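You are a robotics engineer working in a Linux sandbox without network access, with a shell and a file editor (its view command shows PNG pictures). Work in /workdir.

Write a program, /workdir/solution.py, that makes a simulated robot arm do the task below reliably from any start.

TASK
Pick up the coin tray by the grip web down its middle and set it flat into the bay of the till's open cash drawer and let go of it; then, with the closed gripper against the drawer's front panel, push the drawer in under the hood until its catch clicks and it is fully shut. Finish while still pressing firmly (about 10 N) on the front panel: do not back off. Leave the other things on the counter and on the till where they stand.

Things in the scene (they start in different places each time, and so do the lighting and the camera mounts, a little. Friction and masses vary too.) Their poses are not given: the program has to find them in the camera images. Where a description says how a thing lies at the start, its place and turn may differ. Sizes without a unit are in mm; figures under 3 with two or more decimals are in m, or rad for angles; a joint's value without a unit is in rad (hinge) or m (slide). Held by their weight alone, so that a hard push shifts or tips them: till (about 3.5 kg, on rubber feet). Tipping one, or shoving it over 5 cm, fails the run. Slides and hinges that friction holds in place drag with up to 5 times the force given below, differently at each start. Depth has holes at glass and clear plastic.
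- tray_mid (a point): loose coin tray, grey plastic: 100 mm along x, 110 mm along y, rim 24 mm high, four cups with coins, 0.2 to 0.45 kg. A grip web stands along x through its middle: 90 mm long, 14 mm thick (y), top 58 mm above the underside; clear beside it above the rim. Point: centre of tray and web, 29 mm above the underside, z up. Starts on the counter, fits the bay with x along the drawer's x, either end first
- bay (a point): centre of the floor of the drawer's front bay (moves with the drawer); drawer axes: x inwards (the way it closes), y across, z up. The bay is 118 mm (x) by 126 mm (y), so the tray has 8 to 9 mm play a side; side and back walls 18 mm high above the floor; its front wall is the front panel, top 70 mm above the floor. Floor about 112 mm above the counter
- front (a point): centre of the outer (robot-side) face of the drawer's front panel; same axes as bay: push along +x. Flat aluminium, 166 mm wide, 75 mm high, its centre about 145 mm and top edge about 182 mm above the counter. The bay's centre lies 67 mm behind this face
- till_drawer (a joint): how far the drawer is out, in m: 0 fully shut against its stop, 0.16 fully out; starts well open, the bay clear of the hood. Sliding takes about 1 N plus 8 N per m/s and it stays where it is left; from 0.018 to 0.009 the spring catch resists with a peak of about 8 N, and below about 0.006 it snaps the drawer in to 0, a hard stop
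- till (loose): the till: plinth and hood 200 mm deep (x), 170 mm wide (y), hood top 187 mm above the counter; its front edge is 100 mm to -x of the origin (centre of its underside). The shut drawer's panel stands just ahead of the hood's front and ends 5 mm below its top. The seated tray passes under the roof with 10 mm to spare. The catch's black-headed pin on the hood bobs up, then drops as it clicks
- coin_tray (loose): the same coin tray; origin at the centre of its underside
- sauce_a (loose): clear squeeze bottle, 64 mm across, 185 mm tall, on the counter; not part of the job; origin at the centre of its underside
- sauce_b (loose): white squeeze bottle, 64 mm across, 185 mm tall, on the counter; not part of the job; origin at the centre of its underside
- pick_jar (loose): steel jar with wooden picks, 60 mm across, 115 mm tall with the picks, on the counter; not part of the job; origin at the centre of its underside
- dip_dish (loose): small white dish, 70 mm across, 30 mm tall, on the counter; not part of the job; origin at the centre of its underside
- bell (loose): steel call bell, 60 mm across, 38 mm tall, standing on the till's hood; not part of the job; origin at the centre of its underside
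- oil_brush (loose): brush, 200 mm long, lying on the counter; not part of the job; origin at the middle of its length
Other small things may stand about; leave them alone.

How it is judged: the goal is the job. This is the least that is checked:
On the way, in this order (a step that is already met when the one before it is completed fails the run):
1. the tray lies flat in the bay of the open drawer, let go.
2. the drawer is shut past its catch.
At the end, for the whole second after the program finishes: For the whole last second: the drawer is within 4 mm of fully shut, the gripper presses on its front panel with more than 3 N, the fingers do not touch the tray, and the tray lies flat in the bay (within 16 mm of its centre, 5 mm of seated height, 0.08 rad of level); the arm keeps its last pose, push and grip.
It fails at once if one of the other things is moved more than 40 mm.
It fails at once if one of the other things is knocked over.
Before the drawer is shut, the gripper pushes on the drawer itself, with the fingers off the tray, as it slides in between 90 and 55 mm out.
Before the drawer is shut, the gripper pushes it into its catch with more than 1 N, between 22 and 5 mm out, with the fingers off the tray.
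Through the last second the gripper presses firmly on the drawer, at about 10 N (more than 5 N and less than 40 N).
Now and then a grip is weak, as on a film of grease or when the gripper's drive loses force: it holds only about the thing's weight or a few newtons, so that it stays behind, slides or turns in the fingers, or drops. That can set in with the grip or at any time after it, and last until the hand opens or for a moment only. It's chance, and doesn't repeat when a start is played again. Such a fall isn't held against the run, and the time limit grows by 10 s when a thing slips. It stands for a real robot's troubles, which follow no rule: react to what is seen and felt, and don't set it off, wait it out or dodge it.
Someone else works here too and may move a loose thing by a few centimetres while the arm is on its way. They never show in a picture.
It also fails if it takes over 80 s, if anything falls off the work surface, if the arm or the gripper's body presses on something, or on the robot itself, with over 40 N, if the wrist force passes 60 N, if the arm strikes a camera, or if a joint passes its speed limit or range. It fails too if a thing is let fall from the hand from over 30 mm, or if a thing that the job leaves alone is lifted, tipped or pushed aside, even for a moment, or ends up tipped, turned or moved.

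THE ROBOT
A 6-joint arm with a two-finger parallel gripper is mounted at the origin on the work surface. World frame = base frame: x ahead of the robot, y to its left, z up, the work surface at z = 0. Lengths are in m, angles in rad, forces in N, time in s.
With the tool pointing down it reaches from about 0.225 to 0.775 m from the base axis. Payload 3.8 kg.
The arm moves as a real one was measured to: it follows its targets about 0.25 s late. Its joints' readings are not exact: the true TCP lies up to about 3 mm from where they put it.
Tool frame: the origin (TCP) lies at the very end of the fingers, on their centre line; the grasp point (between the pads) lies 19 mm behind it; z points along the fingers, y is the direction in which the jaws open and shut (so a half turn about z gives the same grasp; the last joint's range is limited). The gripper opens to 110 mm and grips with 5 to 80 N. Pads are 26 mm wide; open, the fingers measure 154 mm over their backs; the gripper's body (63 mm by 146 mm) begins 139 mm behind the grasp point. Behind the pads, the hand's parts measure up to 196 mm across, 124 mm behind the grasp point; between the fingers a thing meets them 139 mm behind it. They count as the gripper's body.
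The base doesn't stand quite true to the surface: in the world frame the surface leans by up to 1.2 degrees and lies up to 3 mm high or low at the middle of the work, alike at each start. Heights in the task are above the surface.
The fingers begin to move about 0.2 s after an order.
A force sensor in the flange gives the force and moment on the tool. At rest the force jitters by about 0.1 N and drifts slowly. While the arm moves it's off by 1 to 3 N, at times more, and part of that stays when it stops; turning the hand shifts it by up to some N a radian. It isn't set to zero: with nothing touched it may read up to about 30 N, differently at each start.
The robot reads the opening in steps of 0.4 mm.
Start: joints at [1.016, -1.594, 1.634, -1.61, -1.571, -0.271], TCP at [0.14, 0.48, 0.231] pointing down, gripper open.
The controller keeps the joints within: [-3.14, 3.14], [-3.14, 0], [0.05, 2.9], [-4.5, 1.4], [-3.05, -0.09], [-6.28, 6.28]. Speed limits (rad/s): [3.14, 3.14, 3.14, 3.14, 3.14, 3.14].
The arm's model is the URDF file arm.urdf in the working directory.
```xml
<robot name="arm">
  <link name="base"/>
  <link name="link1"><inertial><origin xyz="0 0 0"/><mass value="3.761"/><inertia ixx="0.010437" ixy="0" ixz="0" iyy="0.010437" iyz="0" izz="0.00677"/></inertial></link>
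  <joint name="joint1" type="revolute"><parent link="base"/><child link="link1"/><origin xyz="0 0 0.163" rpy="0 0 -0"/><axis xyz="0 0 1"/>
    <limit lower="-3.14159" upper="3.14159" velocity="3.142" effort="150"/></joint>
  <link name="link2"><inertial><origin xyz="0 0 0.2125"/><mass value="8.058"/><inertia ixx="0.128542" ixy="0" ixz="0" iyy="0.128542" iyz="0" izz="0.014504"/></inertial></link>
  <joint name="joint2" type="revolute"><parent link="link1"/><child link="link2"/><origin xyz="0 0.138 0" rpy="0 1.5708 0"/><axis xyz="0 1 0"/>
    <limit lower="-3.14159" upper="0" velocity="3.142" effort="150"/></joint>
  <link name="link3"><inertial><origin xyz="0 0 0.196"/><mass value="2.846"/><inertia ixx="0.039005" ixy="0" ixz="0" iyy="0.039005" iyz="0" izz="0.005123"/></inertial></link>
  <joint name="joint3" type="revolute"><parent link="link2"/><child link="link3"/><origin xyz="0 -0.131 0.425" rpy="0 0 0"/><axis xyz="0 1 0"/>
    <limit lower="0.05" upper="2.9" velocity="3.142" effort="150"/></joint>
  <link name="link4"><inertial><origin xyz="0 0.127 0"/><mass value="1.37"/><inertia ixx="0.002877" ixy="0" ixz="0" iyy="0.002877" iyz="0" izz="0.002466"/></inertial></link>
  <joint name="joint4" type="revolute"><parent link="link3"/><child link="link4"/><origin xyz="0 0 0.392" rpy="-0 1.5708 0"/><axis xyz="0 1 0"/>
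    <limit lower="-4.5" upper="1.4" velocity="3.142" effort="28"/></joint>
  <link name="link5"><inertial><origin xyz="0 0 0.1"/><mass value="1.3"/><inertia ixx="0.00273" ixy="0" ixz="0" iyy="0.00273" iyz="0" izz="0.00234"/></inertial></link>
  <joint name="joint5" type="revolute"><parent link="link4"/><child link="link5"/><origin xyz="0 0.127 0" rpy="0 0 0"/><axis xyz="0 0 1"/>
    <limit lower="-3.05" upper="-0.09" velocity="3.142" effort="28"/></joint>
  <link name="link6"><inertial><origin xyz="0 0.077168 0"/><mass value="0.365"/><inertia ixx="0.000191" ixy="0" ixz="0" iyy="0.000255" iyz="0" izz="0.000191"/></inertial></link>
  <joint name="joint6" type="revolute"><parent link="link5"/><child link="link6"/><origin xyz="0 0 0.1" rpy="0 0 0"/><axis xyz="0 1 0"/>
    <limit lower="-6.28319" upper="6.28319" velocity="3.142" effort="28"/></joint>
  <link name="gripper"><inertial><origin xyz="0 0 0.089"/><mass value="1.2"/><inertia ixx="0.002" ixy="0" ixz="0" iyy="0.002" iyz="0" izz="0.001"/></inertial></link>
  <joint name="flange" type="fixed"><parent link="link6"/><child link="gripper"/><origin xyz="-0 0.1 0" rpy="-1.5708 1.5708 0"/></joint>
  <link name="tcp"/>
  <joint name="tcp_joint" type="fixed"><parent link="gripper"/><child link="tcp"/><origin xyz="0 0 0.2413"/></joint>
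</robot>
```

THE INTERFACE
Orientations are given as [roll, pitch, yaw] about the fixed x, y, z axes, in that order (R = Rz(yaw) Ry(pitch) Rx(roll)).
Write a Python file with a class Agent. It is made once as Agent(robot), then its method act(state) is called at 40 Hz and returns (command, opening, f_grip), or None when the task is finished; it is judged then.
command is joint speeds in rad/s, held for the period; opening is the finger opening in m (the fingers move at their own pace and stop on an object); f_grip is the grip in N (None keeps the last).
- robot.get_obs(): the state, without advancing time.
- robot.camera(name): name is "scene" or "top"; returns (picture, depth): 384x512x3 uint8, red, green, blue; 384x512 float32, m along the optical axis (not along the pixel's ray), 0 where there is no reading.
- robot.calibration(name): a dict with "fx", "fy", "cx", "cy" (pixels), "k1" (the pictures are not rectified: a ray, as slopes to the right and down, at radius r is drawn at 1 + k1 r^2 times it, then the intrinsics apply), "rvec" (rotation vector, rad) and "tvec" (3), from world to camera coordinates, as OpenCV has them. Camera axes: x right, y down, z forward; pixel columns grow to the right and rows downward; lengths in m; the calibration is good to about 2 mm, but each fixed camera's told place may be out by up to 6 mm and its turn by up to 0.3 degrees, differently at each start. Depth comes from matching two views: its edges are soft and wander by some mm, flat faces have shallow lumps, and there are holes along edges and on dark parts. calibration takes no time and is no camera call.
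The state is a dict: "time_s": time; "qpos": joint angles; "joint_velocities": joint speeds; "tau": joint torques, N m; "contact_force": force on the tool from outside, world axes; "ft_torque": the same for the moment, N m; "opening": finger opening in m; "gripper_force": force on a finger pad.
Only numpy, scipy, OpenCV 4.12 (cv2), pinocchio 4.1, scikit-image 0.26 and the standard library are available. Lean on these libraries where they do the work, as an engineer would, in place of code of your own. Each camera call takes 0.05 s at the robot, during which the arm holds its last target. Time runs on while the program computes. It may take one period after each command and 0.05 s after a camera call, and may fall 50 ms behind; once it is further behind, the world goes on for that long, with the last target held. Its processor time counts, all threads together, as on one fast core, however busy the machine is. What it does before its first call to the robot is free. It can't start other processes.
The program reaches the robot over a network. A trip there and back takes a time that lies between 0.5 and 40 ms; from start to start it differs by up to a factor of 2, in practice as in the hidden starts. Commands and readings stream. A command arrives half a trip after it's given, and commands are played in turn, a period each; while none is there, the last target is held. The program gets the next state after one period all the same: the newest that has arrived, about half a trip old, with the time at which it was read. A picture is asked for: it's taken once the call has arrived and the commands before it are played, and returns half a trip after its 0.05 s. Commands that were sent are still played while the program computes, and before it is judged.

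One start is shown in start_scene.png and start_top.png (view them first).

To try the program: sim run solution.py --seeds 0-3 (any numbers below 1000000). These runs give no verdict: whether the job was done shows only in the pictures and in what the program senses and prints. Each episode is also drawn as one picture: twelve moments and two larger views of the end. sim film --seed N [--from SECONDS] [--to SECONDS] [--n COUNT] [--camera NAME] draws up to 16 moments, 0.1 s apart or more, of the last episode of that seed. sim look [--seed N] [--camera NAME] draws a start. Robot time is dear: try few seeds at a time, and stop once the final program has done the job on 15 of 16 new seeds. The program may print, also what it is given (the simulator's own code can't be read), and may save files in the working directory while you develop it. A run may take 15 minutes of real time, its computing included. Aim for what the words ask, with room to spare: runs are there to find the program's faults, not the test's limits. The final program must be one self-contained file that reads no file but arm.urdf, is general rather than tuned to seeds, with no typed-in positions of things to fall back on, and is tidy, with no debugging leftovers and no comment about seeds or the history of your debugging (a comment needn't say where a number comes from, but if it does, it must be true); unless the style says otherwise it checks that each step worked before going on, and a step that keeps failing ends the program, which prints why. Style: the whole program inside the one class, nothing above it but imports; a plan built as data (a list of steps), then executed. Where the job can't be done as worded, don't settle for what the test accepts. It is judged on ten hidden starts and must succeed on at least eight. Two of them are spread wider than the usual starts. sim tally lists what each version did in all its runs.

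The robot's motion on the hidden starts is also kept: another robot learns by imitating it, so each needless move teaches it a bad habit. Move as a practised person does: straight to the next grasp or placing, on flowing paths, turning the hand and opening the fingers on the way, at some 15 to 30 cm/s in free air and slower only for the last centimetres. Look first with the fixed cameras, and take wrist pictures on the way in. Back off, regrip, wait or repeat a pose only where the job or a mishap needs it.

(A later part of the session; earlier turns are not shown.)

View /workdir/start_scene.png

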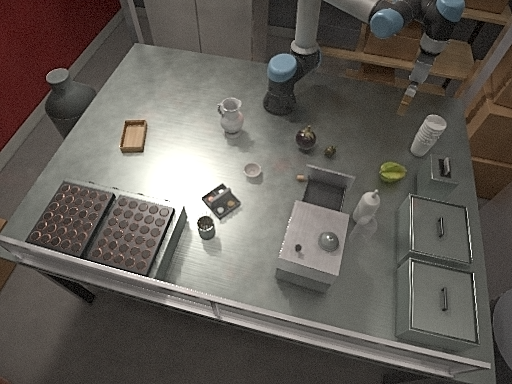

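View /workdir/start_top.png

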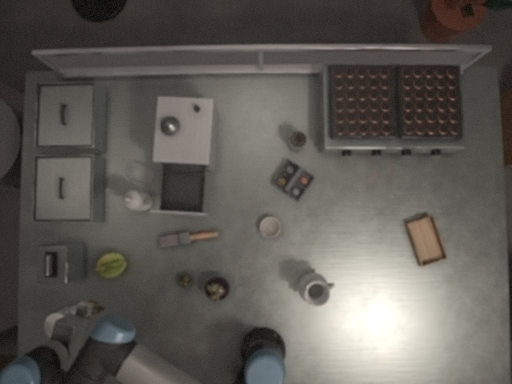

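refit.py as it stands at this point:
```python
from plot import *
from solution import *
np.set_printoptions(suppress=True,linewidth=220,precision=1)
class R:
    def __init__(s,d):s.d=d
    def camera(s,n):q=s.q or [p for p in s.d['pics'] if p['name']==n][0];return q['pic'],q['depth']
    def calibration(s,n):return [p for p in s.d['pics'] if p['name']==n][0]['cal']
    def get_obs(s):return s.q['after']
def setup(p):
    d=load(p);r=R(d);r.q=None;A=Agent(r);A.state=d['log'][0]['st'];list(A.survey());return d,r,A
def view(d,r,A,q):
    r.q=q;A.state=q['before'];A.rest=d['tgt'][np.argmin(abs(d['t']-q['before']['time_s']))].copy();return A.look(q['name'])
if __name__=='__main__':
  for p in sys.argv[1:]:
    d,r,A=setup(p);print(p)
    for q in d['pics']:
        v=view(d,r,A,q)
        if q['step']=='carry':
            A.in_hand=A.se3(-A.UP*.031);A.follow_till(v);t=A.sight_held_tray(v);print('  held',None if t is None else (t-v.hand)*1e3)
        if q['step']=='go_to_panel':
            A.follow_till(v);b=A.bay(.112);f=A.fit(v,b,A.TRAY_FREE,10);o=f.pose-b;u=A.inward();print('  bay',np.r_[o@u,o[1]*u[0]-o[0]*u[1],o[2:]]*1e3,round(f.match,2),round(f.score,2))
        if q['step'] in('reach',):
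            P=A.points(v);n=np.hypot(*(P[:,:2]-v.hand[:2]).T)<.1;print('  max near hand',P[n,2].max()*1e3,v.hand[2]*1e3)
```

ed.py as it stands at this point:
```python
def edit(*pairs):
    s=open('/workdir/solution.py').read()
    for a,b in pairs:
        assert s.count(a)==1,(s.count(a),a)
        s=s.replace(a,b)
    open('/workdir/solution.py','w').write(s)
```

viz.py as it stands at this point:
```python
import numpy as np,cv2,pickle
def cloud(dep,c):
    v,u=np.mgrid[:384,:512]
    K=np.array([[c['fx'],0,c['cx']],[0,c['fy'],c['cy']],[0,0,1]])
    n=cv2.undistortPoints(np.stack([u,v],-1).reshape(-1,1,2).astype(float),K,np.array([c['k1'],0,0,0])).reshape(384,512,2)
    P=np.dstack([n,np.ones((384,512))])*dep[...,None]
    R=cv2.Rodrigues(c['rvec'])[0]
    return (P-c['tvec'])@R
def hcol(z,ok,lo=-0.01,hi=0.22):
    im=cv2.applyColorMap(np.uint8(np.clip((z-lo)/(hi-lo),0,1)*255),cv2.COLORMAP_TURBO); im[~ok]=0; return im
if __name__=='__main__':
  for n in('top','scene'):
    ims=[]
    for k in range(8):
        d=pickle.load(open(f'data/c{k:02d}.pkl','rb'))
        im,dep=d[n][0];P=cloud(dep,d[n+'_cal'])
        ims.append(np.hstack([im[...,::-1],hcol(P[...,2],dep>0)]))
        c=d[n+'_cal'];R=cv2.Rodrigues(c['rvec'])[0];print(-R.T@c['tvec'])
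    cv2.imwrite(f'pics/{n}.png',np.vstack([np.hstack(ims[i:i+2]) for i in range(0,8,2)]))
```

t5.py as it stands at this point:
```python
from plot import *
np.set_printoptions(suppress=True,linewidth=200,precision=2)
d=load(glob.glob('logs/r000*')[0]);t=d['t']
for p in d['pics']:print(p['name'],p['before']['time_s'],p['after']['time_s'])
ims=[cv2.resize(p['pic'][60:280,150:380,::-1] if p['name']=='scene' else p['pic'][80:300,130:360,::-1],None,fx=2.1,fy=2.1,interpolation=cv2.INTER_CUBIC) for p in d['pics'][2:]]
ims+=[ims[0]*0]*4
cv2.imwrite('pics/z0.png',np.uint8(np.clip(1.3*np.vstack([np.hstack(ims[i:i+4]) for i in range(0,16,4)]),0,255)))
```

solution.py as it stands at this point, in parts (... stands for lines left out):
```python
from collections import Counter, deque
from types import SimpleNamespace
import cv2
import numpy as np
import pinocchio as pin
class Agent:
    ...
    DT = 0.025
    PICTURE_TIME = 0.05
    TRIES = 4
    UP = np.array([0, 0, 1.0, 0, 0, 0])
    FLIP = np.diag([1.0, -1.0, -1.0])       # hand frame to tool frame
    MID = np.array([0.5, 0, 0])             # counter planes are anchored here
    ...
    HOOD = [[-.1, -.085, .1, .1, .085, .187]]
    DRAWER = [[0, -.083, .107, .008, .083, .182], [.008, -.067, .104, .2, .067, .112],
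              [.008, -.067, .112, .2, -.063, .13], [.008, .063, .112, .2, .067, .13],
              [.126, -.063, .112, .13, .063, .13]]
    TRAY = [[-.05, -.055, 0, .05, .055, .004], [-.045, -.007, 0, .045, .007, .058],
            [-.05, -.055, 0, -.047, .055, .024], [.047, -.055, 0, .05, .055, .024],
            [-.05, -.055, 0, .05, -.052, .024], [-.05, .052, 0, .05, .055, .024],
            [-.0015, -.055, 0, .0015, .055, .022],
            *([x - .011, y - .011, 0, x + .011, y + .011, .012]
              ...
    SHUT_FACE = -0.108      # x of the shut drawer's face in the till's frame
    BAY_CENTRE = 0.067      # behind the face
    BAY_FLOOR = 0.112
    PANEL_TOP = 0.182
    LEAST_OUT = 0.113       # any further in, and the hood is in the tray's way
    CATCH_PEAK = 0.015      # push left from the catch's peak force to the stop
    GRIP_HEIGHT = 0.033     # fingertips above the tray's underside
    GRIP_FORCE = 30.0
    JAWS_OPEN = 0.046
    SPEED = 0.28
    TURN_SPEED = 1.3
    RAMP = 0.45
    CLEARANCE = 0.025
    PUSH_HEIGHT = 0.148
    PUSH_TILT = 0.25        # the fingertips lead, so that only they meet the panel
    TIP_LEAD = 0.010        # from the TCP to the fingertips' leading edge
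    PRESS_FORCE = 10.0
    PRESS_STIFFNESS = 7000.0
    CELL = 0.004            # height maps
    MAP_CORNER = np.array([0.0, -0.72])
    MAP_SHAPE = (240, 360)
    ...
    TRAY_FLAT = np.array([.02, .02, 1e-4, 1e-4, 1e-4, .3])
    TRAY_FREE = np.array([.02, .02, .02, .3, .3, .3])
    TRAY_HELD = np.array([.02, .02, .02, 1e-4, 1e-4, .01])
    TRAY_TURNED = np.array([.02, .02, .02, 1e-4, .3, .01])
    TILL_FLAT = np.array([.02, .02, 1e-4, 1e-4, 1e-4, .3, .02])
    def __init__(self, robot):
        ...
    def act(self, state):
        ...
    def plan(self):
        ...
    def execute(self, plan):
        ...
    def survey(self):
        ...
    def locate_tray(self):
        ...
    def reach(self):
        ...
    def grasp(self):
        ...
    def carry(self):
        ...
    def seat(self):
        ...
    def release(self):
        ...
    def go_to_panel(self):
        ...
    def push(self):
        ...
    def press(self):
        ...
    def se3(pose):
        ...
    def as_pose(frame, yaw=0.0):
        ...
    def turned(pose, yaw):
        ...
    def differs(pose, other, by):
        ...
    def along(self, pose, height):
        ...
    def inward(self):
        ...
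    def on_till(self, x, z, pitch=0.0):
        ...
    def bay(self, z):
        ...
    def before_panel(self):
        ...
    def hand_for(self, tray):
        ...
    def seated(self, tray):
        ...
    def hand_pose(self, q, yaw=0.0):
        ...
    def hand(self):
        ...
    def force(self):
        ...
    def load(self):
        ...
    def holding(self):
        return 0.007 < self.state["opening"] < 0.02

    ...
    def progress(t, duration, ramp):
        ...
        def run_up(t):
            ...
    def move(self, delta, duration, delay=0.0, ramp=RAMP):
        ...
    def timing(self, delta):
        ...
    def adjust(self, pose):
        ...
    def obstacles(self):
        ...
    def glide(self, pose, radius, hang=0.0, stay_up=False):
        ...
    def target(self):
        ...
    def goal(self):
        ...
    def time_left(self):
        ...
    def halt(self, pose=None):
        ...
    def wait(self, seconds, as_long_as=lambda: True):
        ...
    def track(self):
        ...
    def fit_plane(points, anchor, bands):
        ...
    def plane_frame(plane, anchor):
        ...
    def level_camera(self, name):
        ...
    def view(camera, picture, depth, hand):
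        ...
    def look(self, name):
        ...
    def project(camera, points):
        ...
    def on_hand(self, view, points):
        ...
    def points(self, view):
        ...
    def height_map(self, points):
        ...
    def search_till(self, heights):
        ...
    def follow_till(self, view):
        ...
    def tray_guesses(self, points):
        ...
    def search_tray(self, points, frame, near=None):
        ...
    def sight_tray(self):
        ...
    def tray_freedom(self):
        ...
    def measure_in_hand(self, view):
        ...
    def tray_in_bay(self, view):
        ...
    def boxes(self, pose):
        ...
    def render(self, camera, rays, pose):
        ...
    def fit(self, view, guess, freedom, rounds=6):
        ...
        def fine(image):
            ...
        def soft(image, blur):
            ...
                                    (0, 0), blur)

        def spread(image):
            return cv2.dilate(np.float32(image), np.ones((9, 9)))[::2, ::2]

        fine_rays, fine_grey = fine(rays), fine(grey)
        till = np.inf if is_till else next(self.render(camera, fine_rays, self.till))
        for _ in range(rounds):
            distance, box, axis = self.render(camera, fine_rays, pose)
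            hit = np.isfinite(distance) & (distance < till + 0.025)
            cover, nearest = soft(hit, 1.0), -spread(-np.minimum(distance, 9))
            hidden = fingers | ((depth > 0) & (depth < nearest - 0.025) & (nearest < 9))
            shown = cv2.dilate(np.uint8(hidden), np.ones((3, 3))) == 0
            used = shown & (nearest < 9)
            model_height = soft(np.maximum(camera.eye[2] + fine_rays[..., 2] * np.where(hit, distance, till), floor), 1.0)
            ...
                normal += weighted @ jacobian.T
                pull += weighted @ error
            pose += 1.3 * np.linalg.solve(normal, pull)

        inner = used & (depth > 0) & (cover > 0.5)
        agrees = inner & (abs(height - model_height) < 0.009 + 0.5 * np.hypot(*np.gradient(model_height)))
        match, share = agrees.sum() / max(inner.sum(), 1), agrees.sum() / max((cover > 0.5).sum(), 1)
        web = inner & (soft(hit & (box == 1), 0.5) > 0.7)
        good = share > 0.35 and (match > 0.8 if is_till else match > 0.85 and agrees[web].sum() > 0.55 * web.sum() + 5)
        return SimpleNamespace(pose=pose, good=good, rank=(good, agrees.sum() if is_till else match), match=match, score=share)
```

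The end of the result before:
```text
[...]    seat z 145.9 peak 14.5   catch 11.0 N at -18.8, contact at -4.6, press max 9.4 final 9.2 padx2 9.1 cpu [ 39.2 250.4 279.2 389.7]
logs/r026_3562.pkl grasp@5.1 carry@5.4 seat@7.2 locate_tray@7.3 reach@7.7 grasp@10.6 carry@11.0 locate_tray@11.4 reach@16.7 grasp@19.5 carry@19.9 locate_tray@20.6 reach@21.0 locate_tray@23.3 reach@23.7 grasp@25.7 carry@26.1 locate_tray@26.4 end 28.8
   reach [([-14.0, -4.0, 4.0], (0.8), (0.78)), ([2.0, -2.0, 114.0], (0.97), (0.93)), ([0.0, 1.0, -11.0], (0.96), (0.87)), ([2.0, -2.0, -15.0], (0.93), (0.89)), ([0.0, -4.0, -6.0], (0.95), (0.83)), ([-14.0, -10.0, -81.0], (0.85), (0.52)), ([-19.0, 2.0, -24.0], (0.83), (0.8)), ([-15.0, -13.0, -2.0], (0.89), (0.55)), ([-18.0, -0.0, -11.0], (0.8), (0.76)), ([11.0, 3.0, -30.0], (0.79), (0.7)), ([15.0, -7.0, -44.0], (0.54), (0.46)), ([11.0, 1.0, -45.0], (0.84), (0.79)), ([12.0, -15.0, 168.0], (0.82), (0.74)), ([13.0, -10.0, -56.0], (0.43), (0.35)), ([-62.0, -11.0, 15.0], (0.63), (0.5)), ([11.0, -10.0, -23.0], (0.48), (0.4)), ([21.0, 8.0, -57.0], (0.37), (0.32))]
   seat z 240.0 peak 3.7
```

```bash
cd /workdir; cat > seq.py <<'E'
from refit import *
d,r,A=setup(sys.argv[1]);t0=float(sys.argv[2]);ims=[]
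for i,q in enumerate(d['pics']):
    if q['before']['time_s']<t0:continue
    fs=[f for f in d['fits'] if f['pic'] in(i,i+1) and len(f['pose'])==6 and abs(f['t']-q['before']['time_s'])<.01]
    cam=A.cameras[q['name']];ctr=np.array([[*map(float,sys.argv[3:5]),.08]]);c=A.project(cam,ctr)[0].astype(int)
    im=cv2.resize(np.uint8(np.clip(q['pic'][c[1]-55:c[1]+55,c[0]-55:c[0]+55,::-1]*1.4,0,255)),None,fx=3.5,fy=3.5,interpolation=cv2.INTER_CUBIC)
    for f in fs:
      if f['good']:
        T=A.se3(f['pose']);hx,hy,z=.05,.055,.024;P=np.array([[hx,hy,z],[-hx,hy,z],[-hx,-hy,z],[hx,-hy,z]])@T.rotation.T+T.translation
        cv2.polylines(im,[np.int32((A.project(cam,P)-c+55.5)*3.5)],True,(0,0,255))
    cv2.putText(im,'%.1f %s'%(q['before']['time_s'],q['step']),(5,20),0,.7,(0,255,255),2);ims.append(im)
for f in d['fits']:
    if f['t']>t0 and len(f['pose'])==6 and (f['good'] or len(sys.argv)>5):print('%.1f'%f['t'],f['step'],f['pose']*1e3,'%.2f %.2f'%(f['match'],f['score']),f['good'])
ims=ims[:25]
while len(ims)%5:ims.append(ims[0]*0)
cv2.imwrite('pics/z0.png',np.vstack([np.hstack(ims[i:i+5]) for i in range(0,len(ims),5)]))
E
python3 seq.py logs/r025* 6.8 .55 -.3;cp pics/z0.png pics/z1.png; echo; python3 seq.py logs/r026* 6.5 .44 .1
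```

View /workdir/pics/z0.png

View /workdir/pics/z1.png

```text
7.3 locate_tray [ 528.  -244.8    0.     0.     0.   222.9] 0.95 0.74 True
8.4 reach [  528.   -244.2     0.     -0.     -0.  -2913.1] 0.96 0.77 True
8.8 reach [  527.9  -245.6     0.     -0.     -0.  -2902.8] 0.93 0.71 True
10.7 locate_tray [ 528.5 -244.     0.     0.     0.   214.7] 0.97 0.75 True
10.7 reach [  527.7  -243.9     0.     -0.     -0.  -2918.3] 0.95 0.77 True
11.7 reach [  527.8  -244.3     0.     -0.      0.  -2921.3] 0.94 0.74 True
14.1 carry [  517.5  -129.5   205.6     0.2    16.7 -3052.8] 0.98 0.58 True
14.1 carry [  517.3  -129.5   205.8     0.2     0.4 -3054.7] 0.97 0.58 True
14.8 seat [  507.6    -6.1   191.7    -0.     -4.3 -3191.1] 0.95 0.64 True
14.8 seat [  507.7    -6.1   191.7    -0.      0.2 -3190.6] 0.96 0.65 True
17.2 go_to_panel [  500.2    -2.4   113.      0.4   -99.2 -3221.9] 1.00 0.94 True

7.0 carry [  435.6    64.5   186.7    -0.1    17.4 -2932. ] 0.99 0.63 True
7.0 carry [  436.9    64.9   188.6    -0.1    33.7 -2933.2] 0.96 0.62 True
7.0 carry [  440.9    66.2   187.6    -0.1   -66.9 -2931.2] 0.95 0.62 True
7.0 carry [  436.3    64.7   188.5    -0.1    53.7 -2932.8] 0.93 0.60 True
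7.0 carry [  436.9    65.    188.7    -0.1    34.8 -2933. ] 0.93 0.59 True
7.0 carry [  436.8    64.9   188.6    -0.1    36.4 -2930.8] 0.94 0.60 True
7.0 carry [  436.5    64.9   189.     -0.1     0.  -2931.6] 0.94 0.60 True
7.7 locate_tray [ 395.9  215.7  101.8   55.7  -10.5 1573.5] 0.96 0.91 True
8.9 reach [  398.1   213.2   103.8   -20.5    -8.8 -1583.1] 0.93 0.89 True
10.0 reach [  396.    211.4   104.7   -34.5    19.8 -1574.3] 0.95 0.83 True
16.7 locate_tray [ 380.   223.3   91.1  -98.6   30.3 1611.1] 0.88 0.79 True
21.0 locate_tray [ 323.8  171.2  101.3 -250.4  -10.3 1637.6] 0.87 0.80 True
23.7 locate_tray [ 339.   219.6   87.5 -258.6  -22.4 1638.8] 0.95 0.60 True
```

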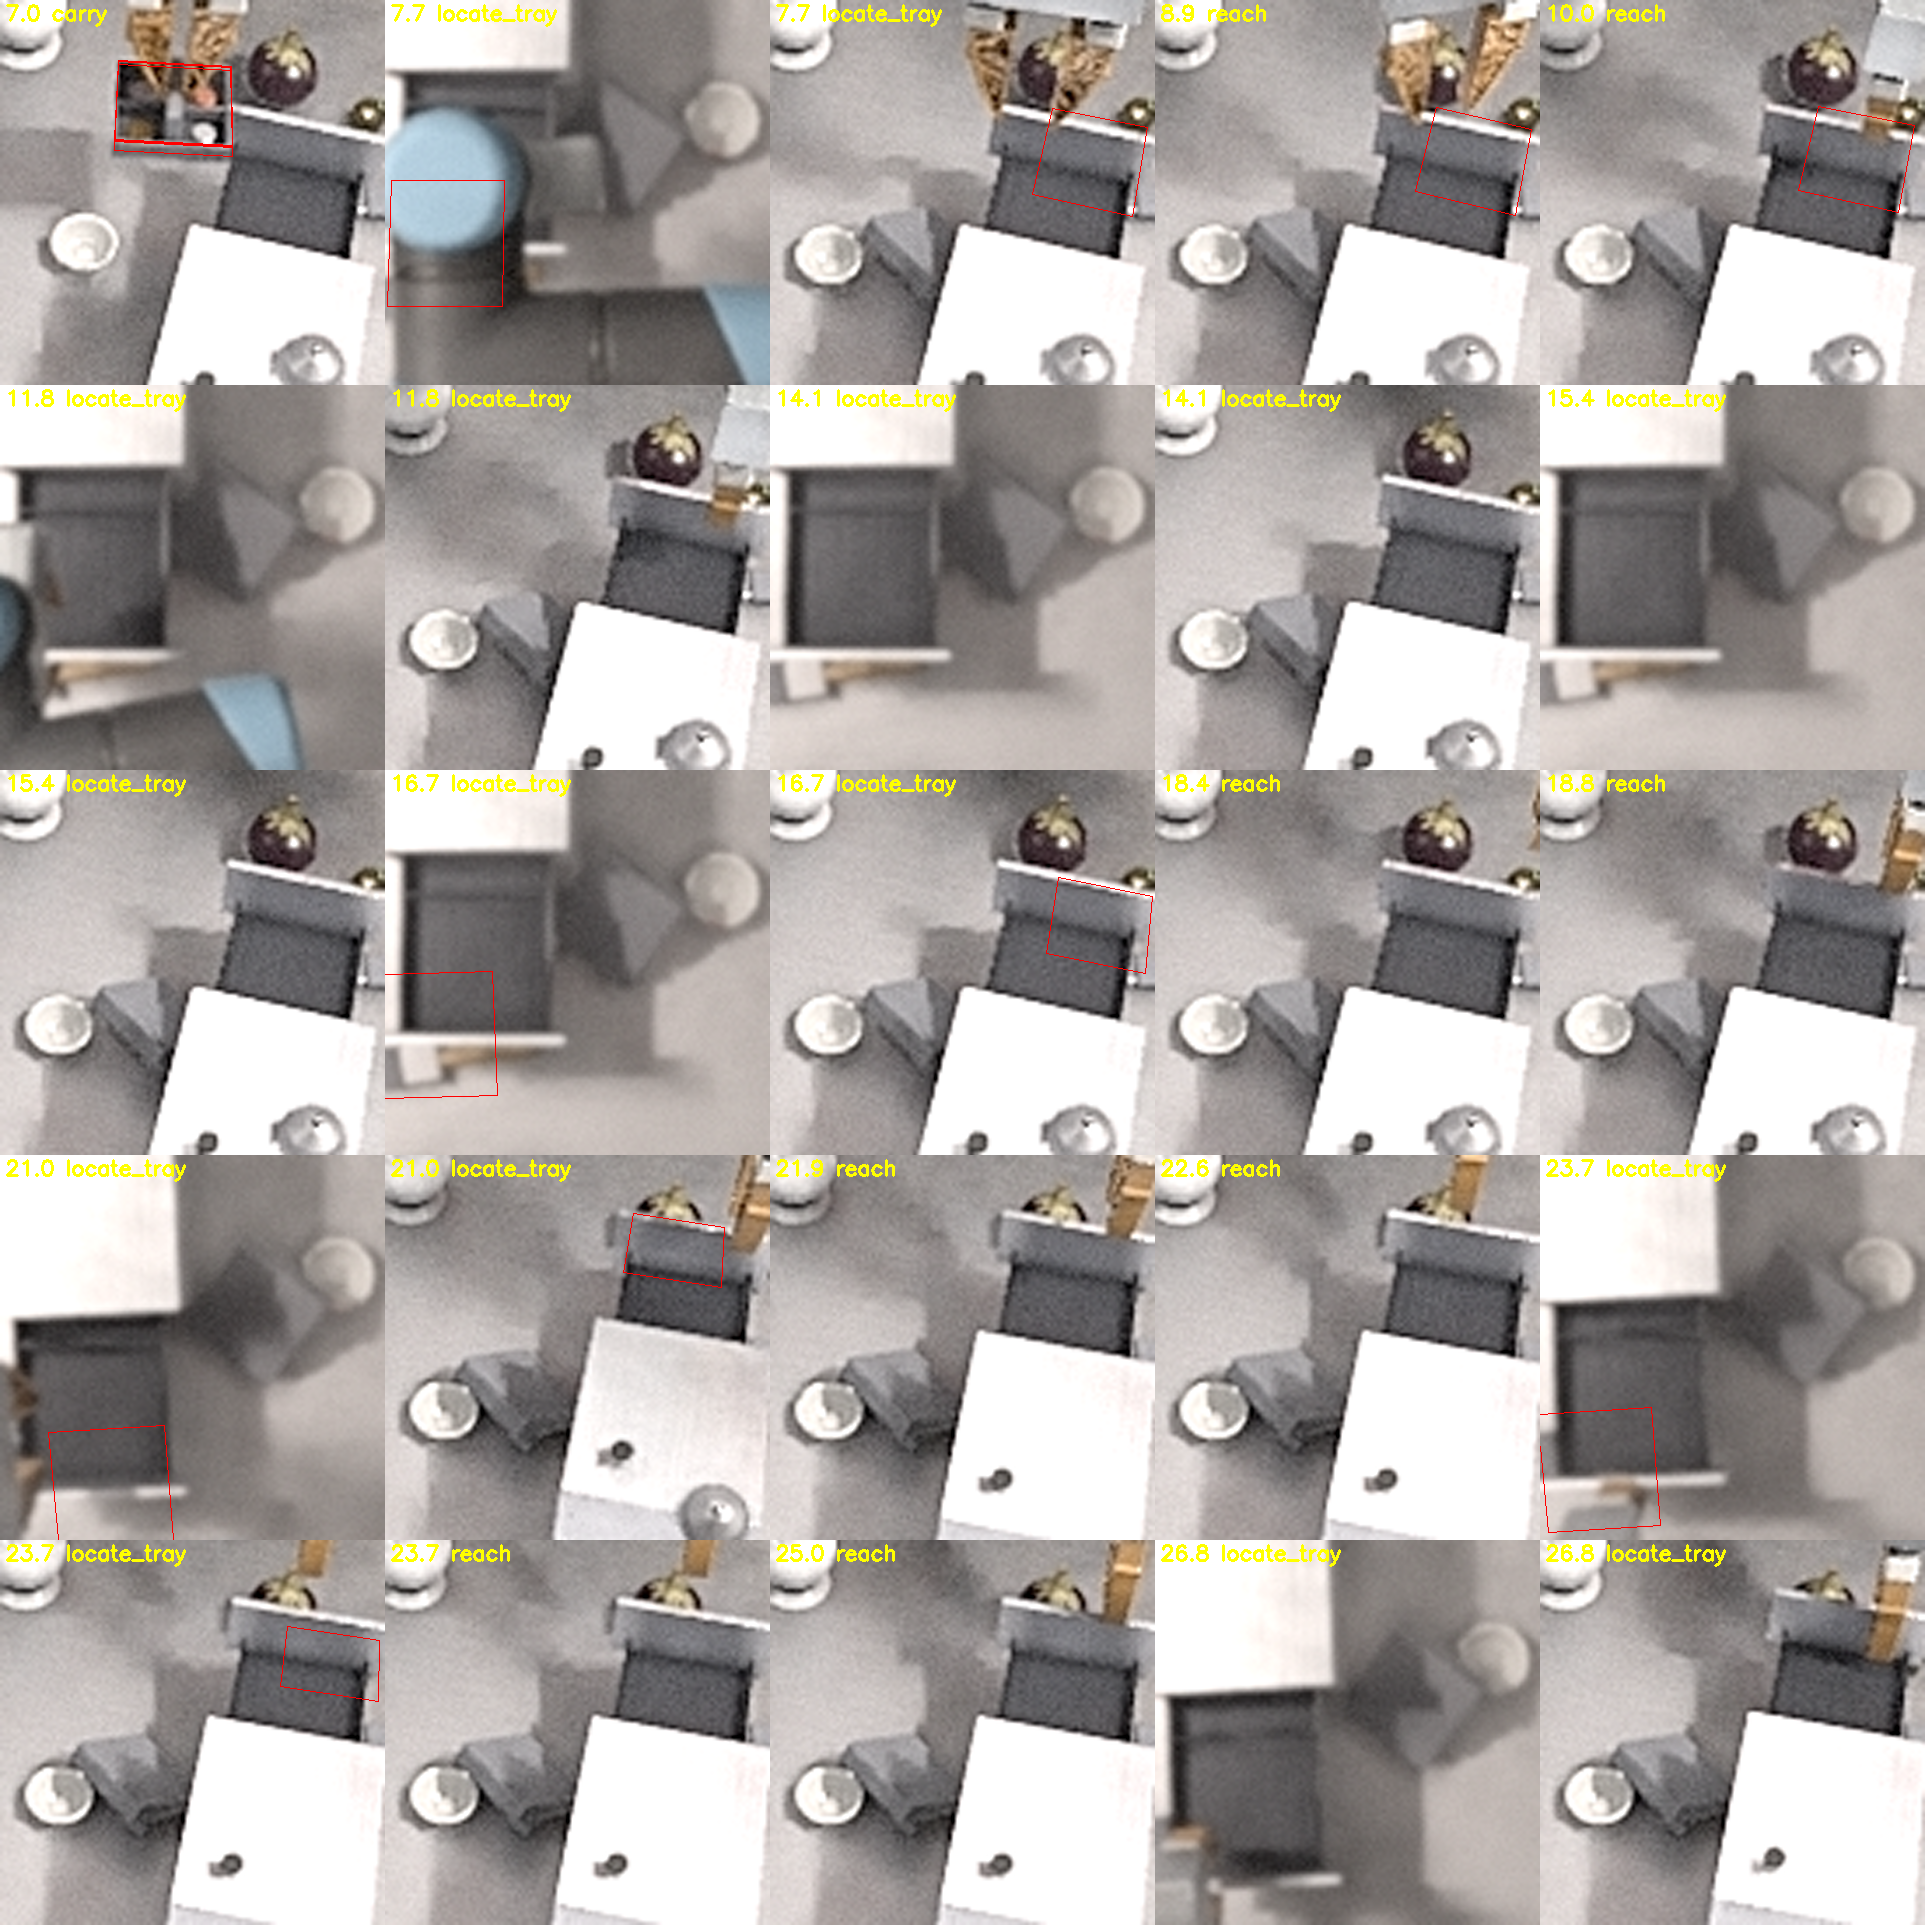

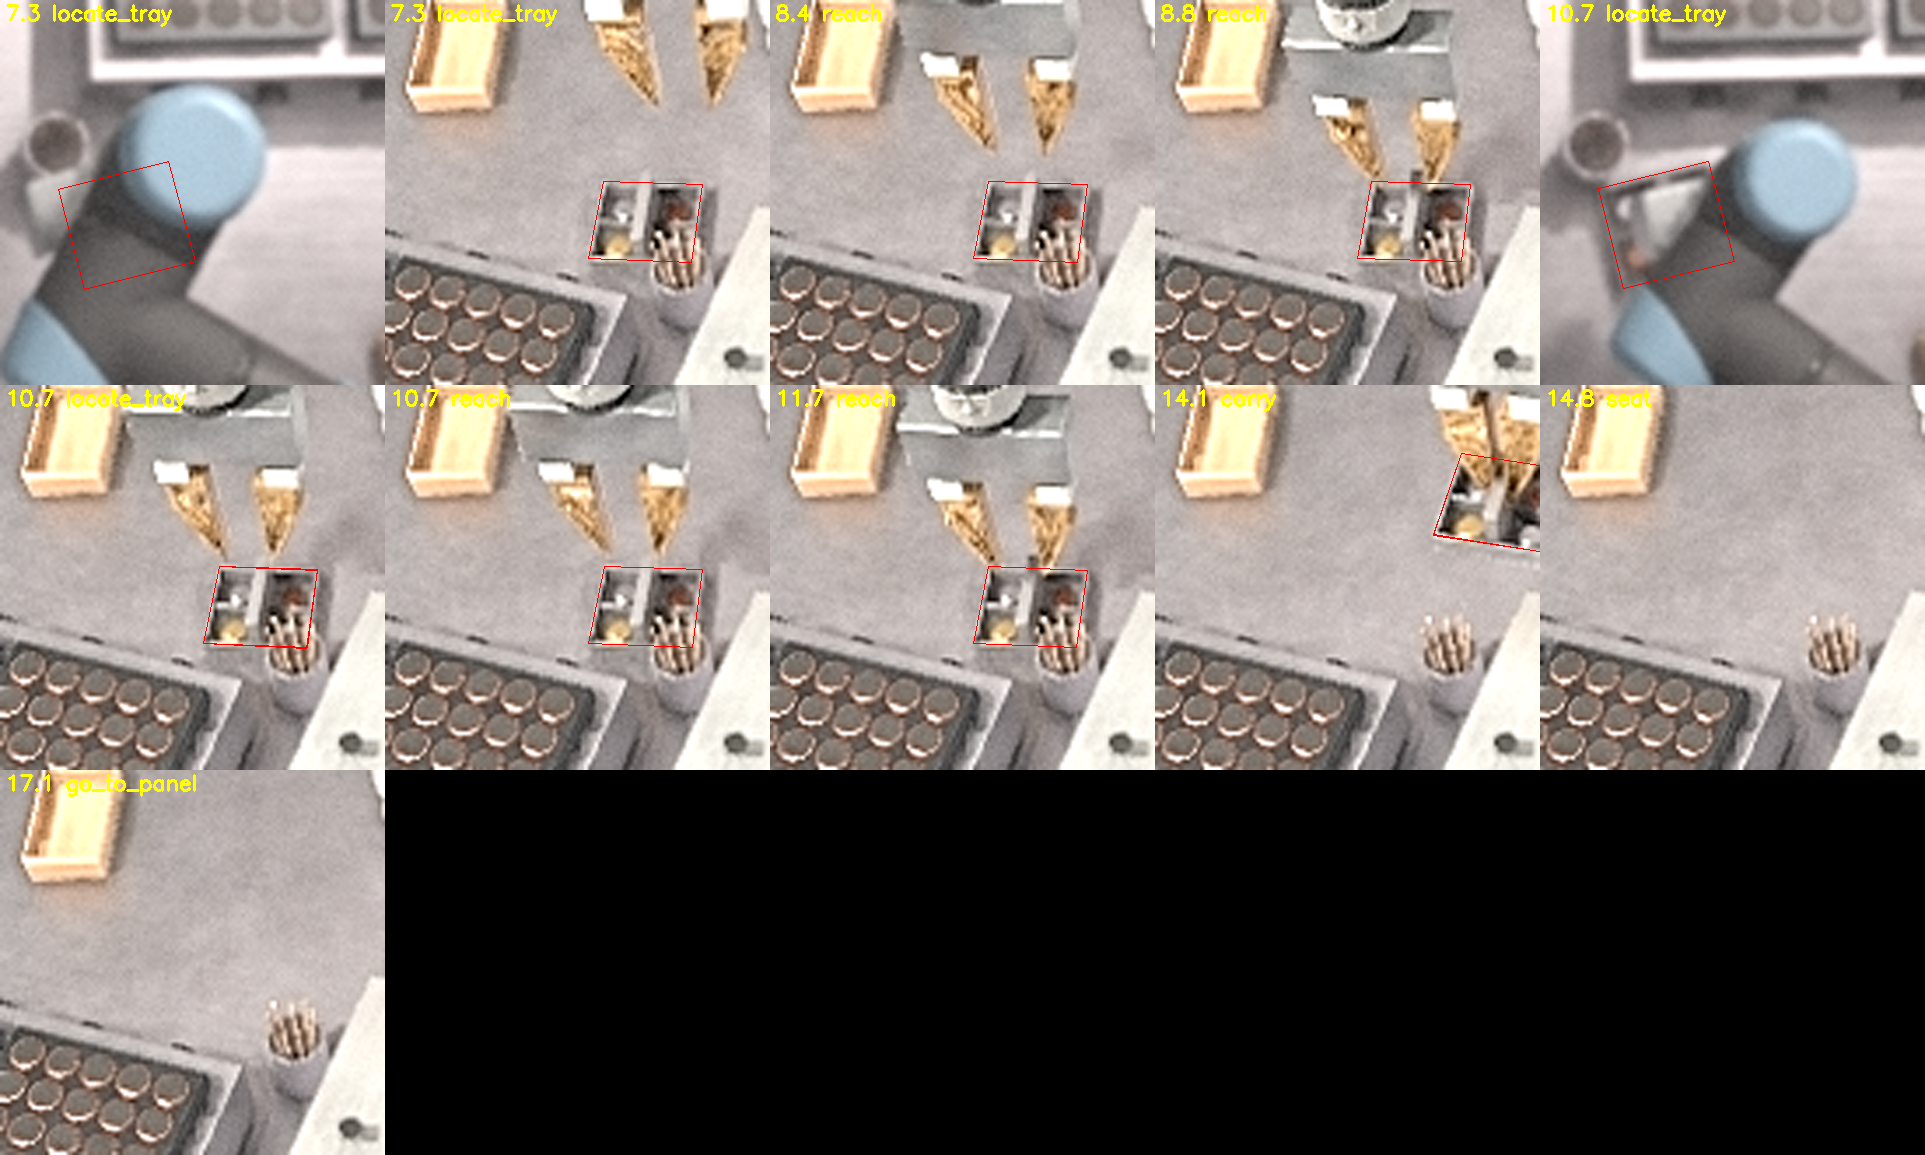

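```bash
cd /workdir; python3 - <<'E'
from ed import edit
edit(
('''        web = inner & (soft(hit & (box == 1), 0.5) > 0.7)
        good = share > 0.35 and (match > 0.8 if is_till else match > 0.85 and agrees[web].sum() > 0.55 * web.sum() + 5)
''','''        good = share > 0.35 and match > (0.8 if is_till else 0.85)
        if not is_till:     # the web must show, and not be a part of the till
            web = inner & (soft(hit & (box == 1), 0.5) > 0.7)
            own = height > soft(backing, 1.0) + 0.01
            good = good and (agrees & own)[web].sum() > 0.55 * web.sum() + 5
            self.dbg = (agrees & own)[web].sum(), web.sum(), height, model_height, used & (depth > 0), grey, model_grey
'''),
('''        for _ in range(rounds):
            distance''','''        backing = np.maximum(camera.eye[2] + fine_rays[..., 2] * till, floor)
        for _ in range(rounds):
            distance'''),
("soft(np.maximum(camera.eye[2] + fine_rays[..., 2] * np.where(hit, distance, till), floor), 1.0)","soft(np.where(hit, np.maximum(camera.eye[2] + fine_rays[..., 2] * distance, floor), backing), 1.0)"),
("return 0.007 < self","return 0.009 < self"),
)
E
cat > t11.py <<'E'
from refit import *
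from viz import hcol
row=[]
for p in sorted(glob.glob('logs/*'))[5:]:
    d,r,A=setup(p)
    for q in d['pics']:
        if q['step']=='go_to_panel':
            v=view(d,r,A,q);A.follow_till(v);b=A.bay(.112);g=A.fit(v,b,A.TRAY_FLAT,10);f=A.fit(v,b,A.TRAY_FREE,10);u=A.inward()
            O=lambda o:np.r_[o@u,o[1]*u[0]-o[0]*u[1],o[2:]]*1e3
            print(p[5:9],O(f.pose-b),'%.2f'%f.match,A.dbg[:2],'flat',O(g.pose-b)[:2],'%.2f'%g.match)
            if p[5:9] in('r024','r025','r023','r013'):
                se,mo,us,g,sh=A.dbg[2:];G=lambda g:np.uint8(np.clip((np.exp(g)-20)*1.3,0,255))[...,None].repeat(3,2)
                row.append(cv2.resize(np.vstack([hcol(se,us,.11,.18),hcol(mo,us,.11,.18),G(g),G(sh)]),(400,1500),interpolation=cv2.INTER_NEAREST))
cv2.imwrite('pics/z0.png',np.hstack(row))
d,r,A=setup(glob.glob('logs/r026*')[0])
for f in d['fits']:
    if f['good'] and len(f['pose'])==6 and 7.5<f['t']<19:
        v=view(d,r,A,d['pics'][f['pic']]);g=A.fit(v,f['pose'],A.TRAY_FREE,2);print(f['t'],g.good,A.dbg[:2])
E
OMP_NUM_THREADS=1 python3 t11.py | sed 's/np.int64//g'
```

View /workdir/pics/z0.png

```text
r005 [ -0.4   0.6  -0.4 -28.1 -38.9 -11.6] 0.99 ((130), (131)) flat [-1.4  1.6] 0.99
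r006 [  1.2  -0.5  -1.6   4.7  39.  -10.1] 0.96 ((83), (97)) flat [ 3.1 -0.7] 0.95
r007 [ 1.6  1.1  0.5 -7.9 11.4 -5.5] 1.00 ((144), (144)) flat [1.7 1.3] 1.00
r008 [-1.6 -1.5  0.   9.1 37.2 -2.9] 1.00 ((101), (104)) flat [ 0.2 -1.8] 0.99
r009 [ 0.7 -0.8  1.1 -0.8  9.2 -7.5] 0.96 ((102), (121)) flat [-0.3 -0.7] 0.96
r010 [-0.8  4.4  0.   8.6 -2.3  8.8] 0.98 ((154), (155)) flat [-0.8  4.1] 0.98
r011 [  1.1   1.1   1.2  -4.3 -23.  -24.5] 1.00 ((169), (173)) flat [1.2 0.6] 1.00
r012 [  0.7   1.4   0.6 -13.6  18.6  -3.3] 1.00 ((139), (139)) flat [1.  1.8] 1.00
r013 [ 2.8 -0.4 -1.6 -2.4  8.5  4.8] 1.00 ((84), (87)) flat [ 4.1 -0.4] 1.00
r014 [-1.3 -1.4 -0.5 -3.5 22.2  5.9] 1.00 ((116), (118)) flat [-2.6 -1.5] 1.00
r015 [ 0.8 -0.6 -0.  -2.4  7.9 10.4] 0.98 ((131), (142)) flat [ 0.7 -0.7] 0.98
r016 [  0.2  -0.8  -0.3   2.3  32.8 -20.7] 0.98 ((114), (117)) flat [ 1.5 -0.9] 0.98
r017 [  0.1  -0.9  -0.8  -5.9  -1.6 -16.8] 0.98 ((78), (82)) flat [ 0.6 -1.2] 0.98
r018 [ 1.7 -1.5  0.  -8.1 -0.5  2.5] 0.99 ((89), (98)) flat [ 1.7 -1.8] 0.99
r019 [ 1.4  0.  -1.1 21.1 30.6 -0.7] 0.99 ((120), (122)) flat [1.3 0.9] 0.98
r020 [  1.2  -0.1  -1.8   9.8   0.4 -26.5] 0.96 ((100), (111)) flat [ 2.4 -0.3] 0.96
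r021 [  1.8  -0.9   1.5   1.8  37.2 -10.5] 0.98 ((108), (109)) flat [ 0.2 -0.9] 0.98
r022 [ -0.   -0.2   0.3   3.5  36.4 -26.4] 0.97 ((84), (103)) flat [ 0.5 -0.3] 0.97
r023 [  0.2  -0.6   1.  -33.8 -13.    5.2] 0.97 ((88), (91)) flat [-0.7  0.2] 0.97
r024 [ -4.4  -0.4  -0.9  29.1 -42.7 -20.9] 1.00 ((115), (116)) flat [-0.9  0.4] 0.99
r025 [  -6.9    0.2    1.     0.8 -100.1  -29.2] 1.00 ((159), (159)) flat [-1.8  0. ] 1.00
7.6583 False ((3), (284))
8.8917 False ((7), (302))
9.9667 False ((2), (265))
16.7167 False ((0), (104))
```

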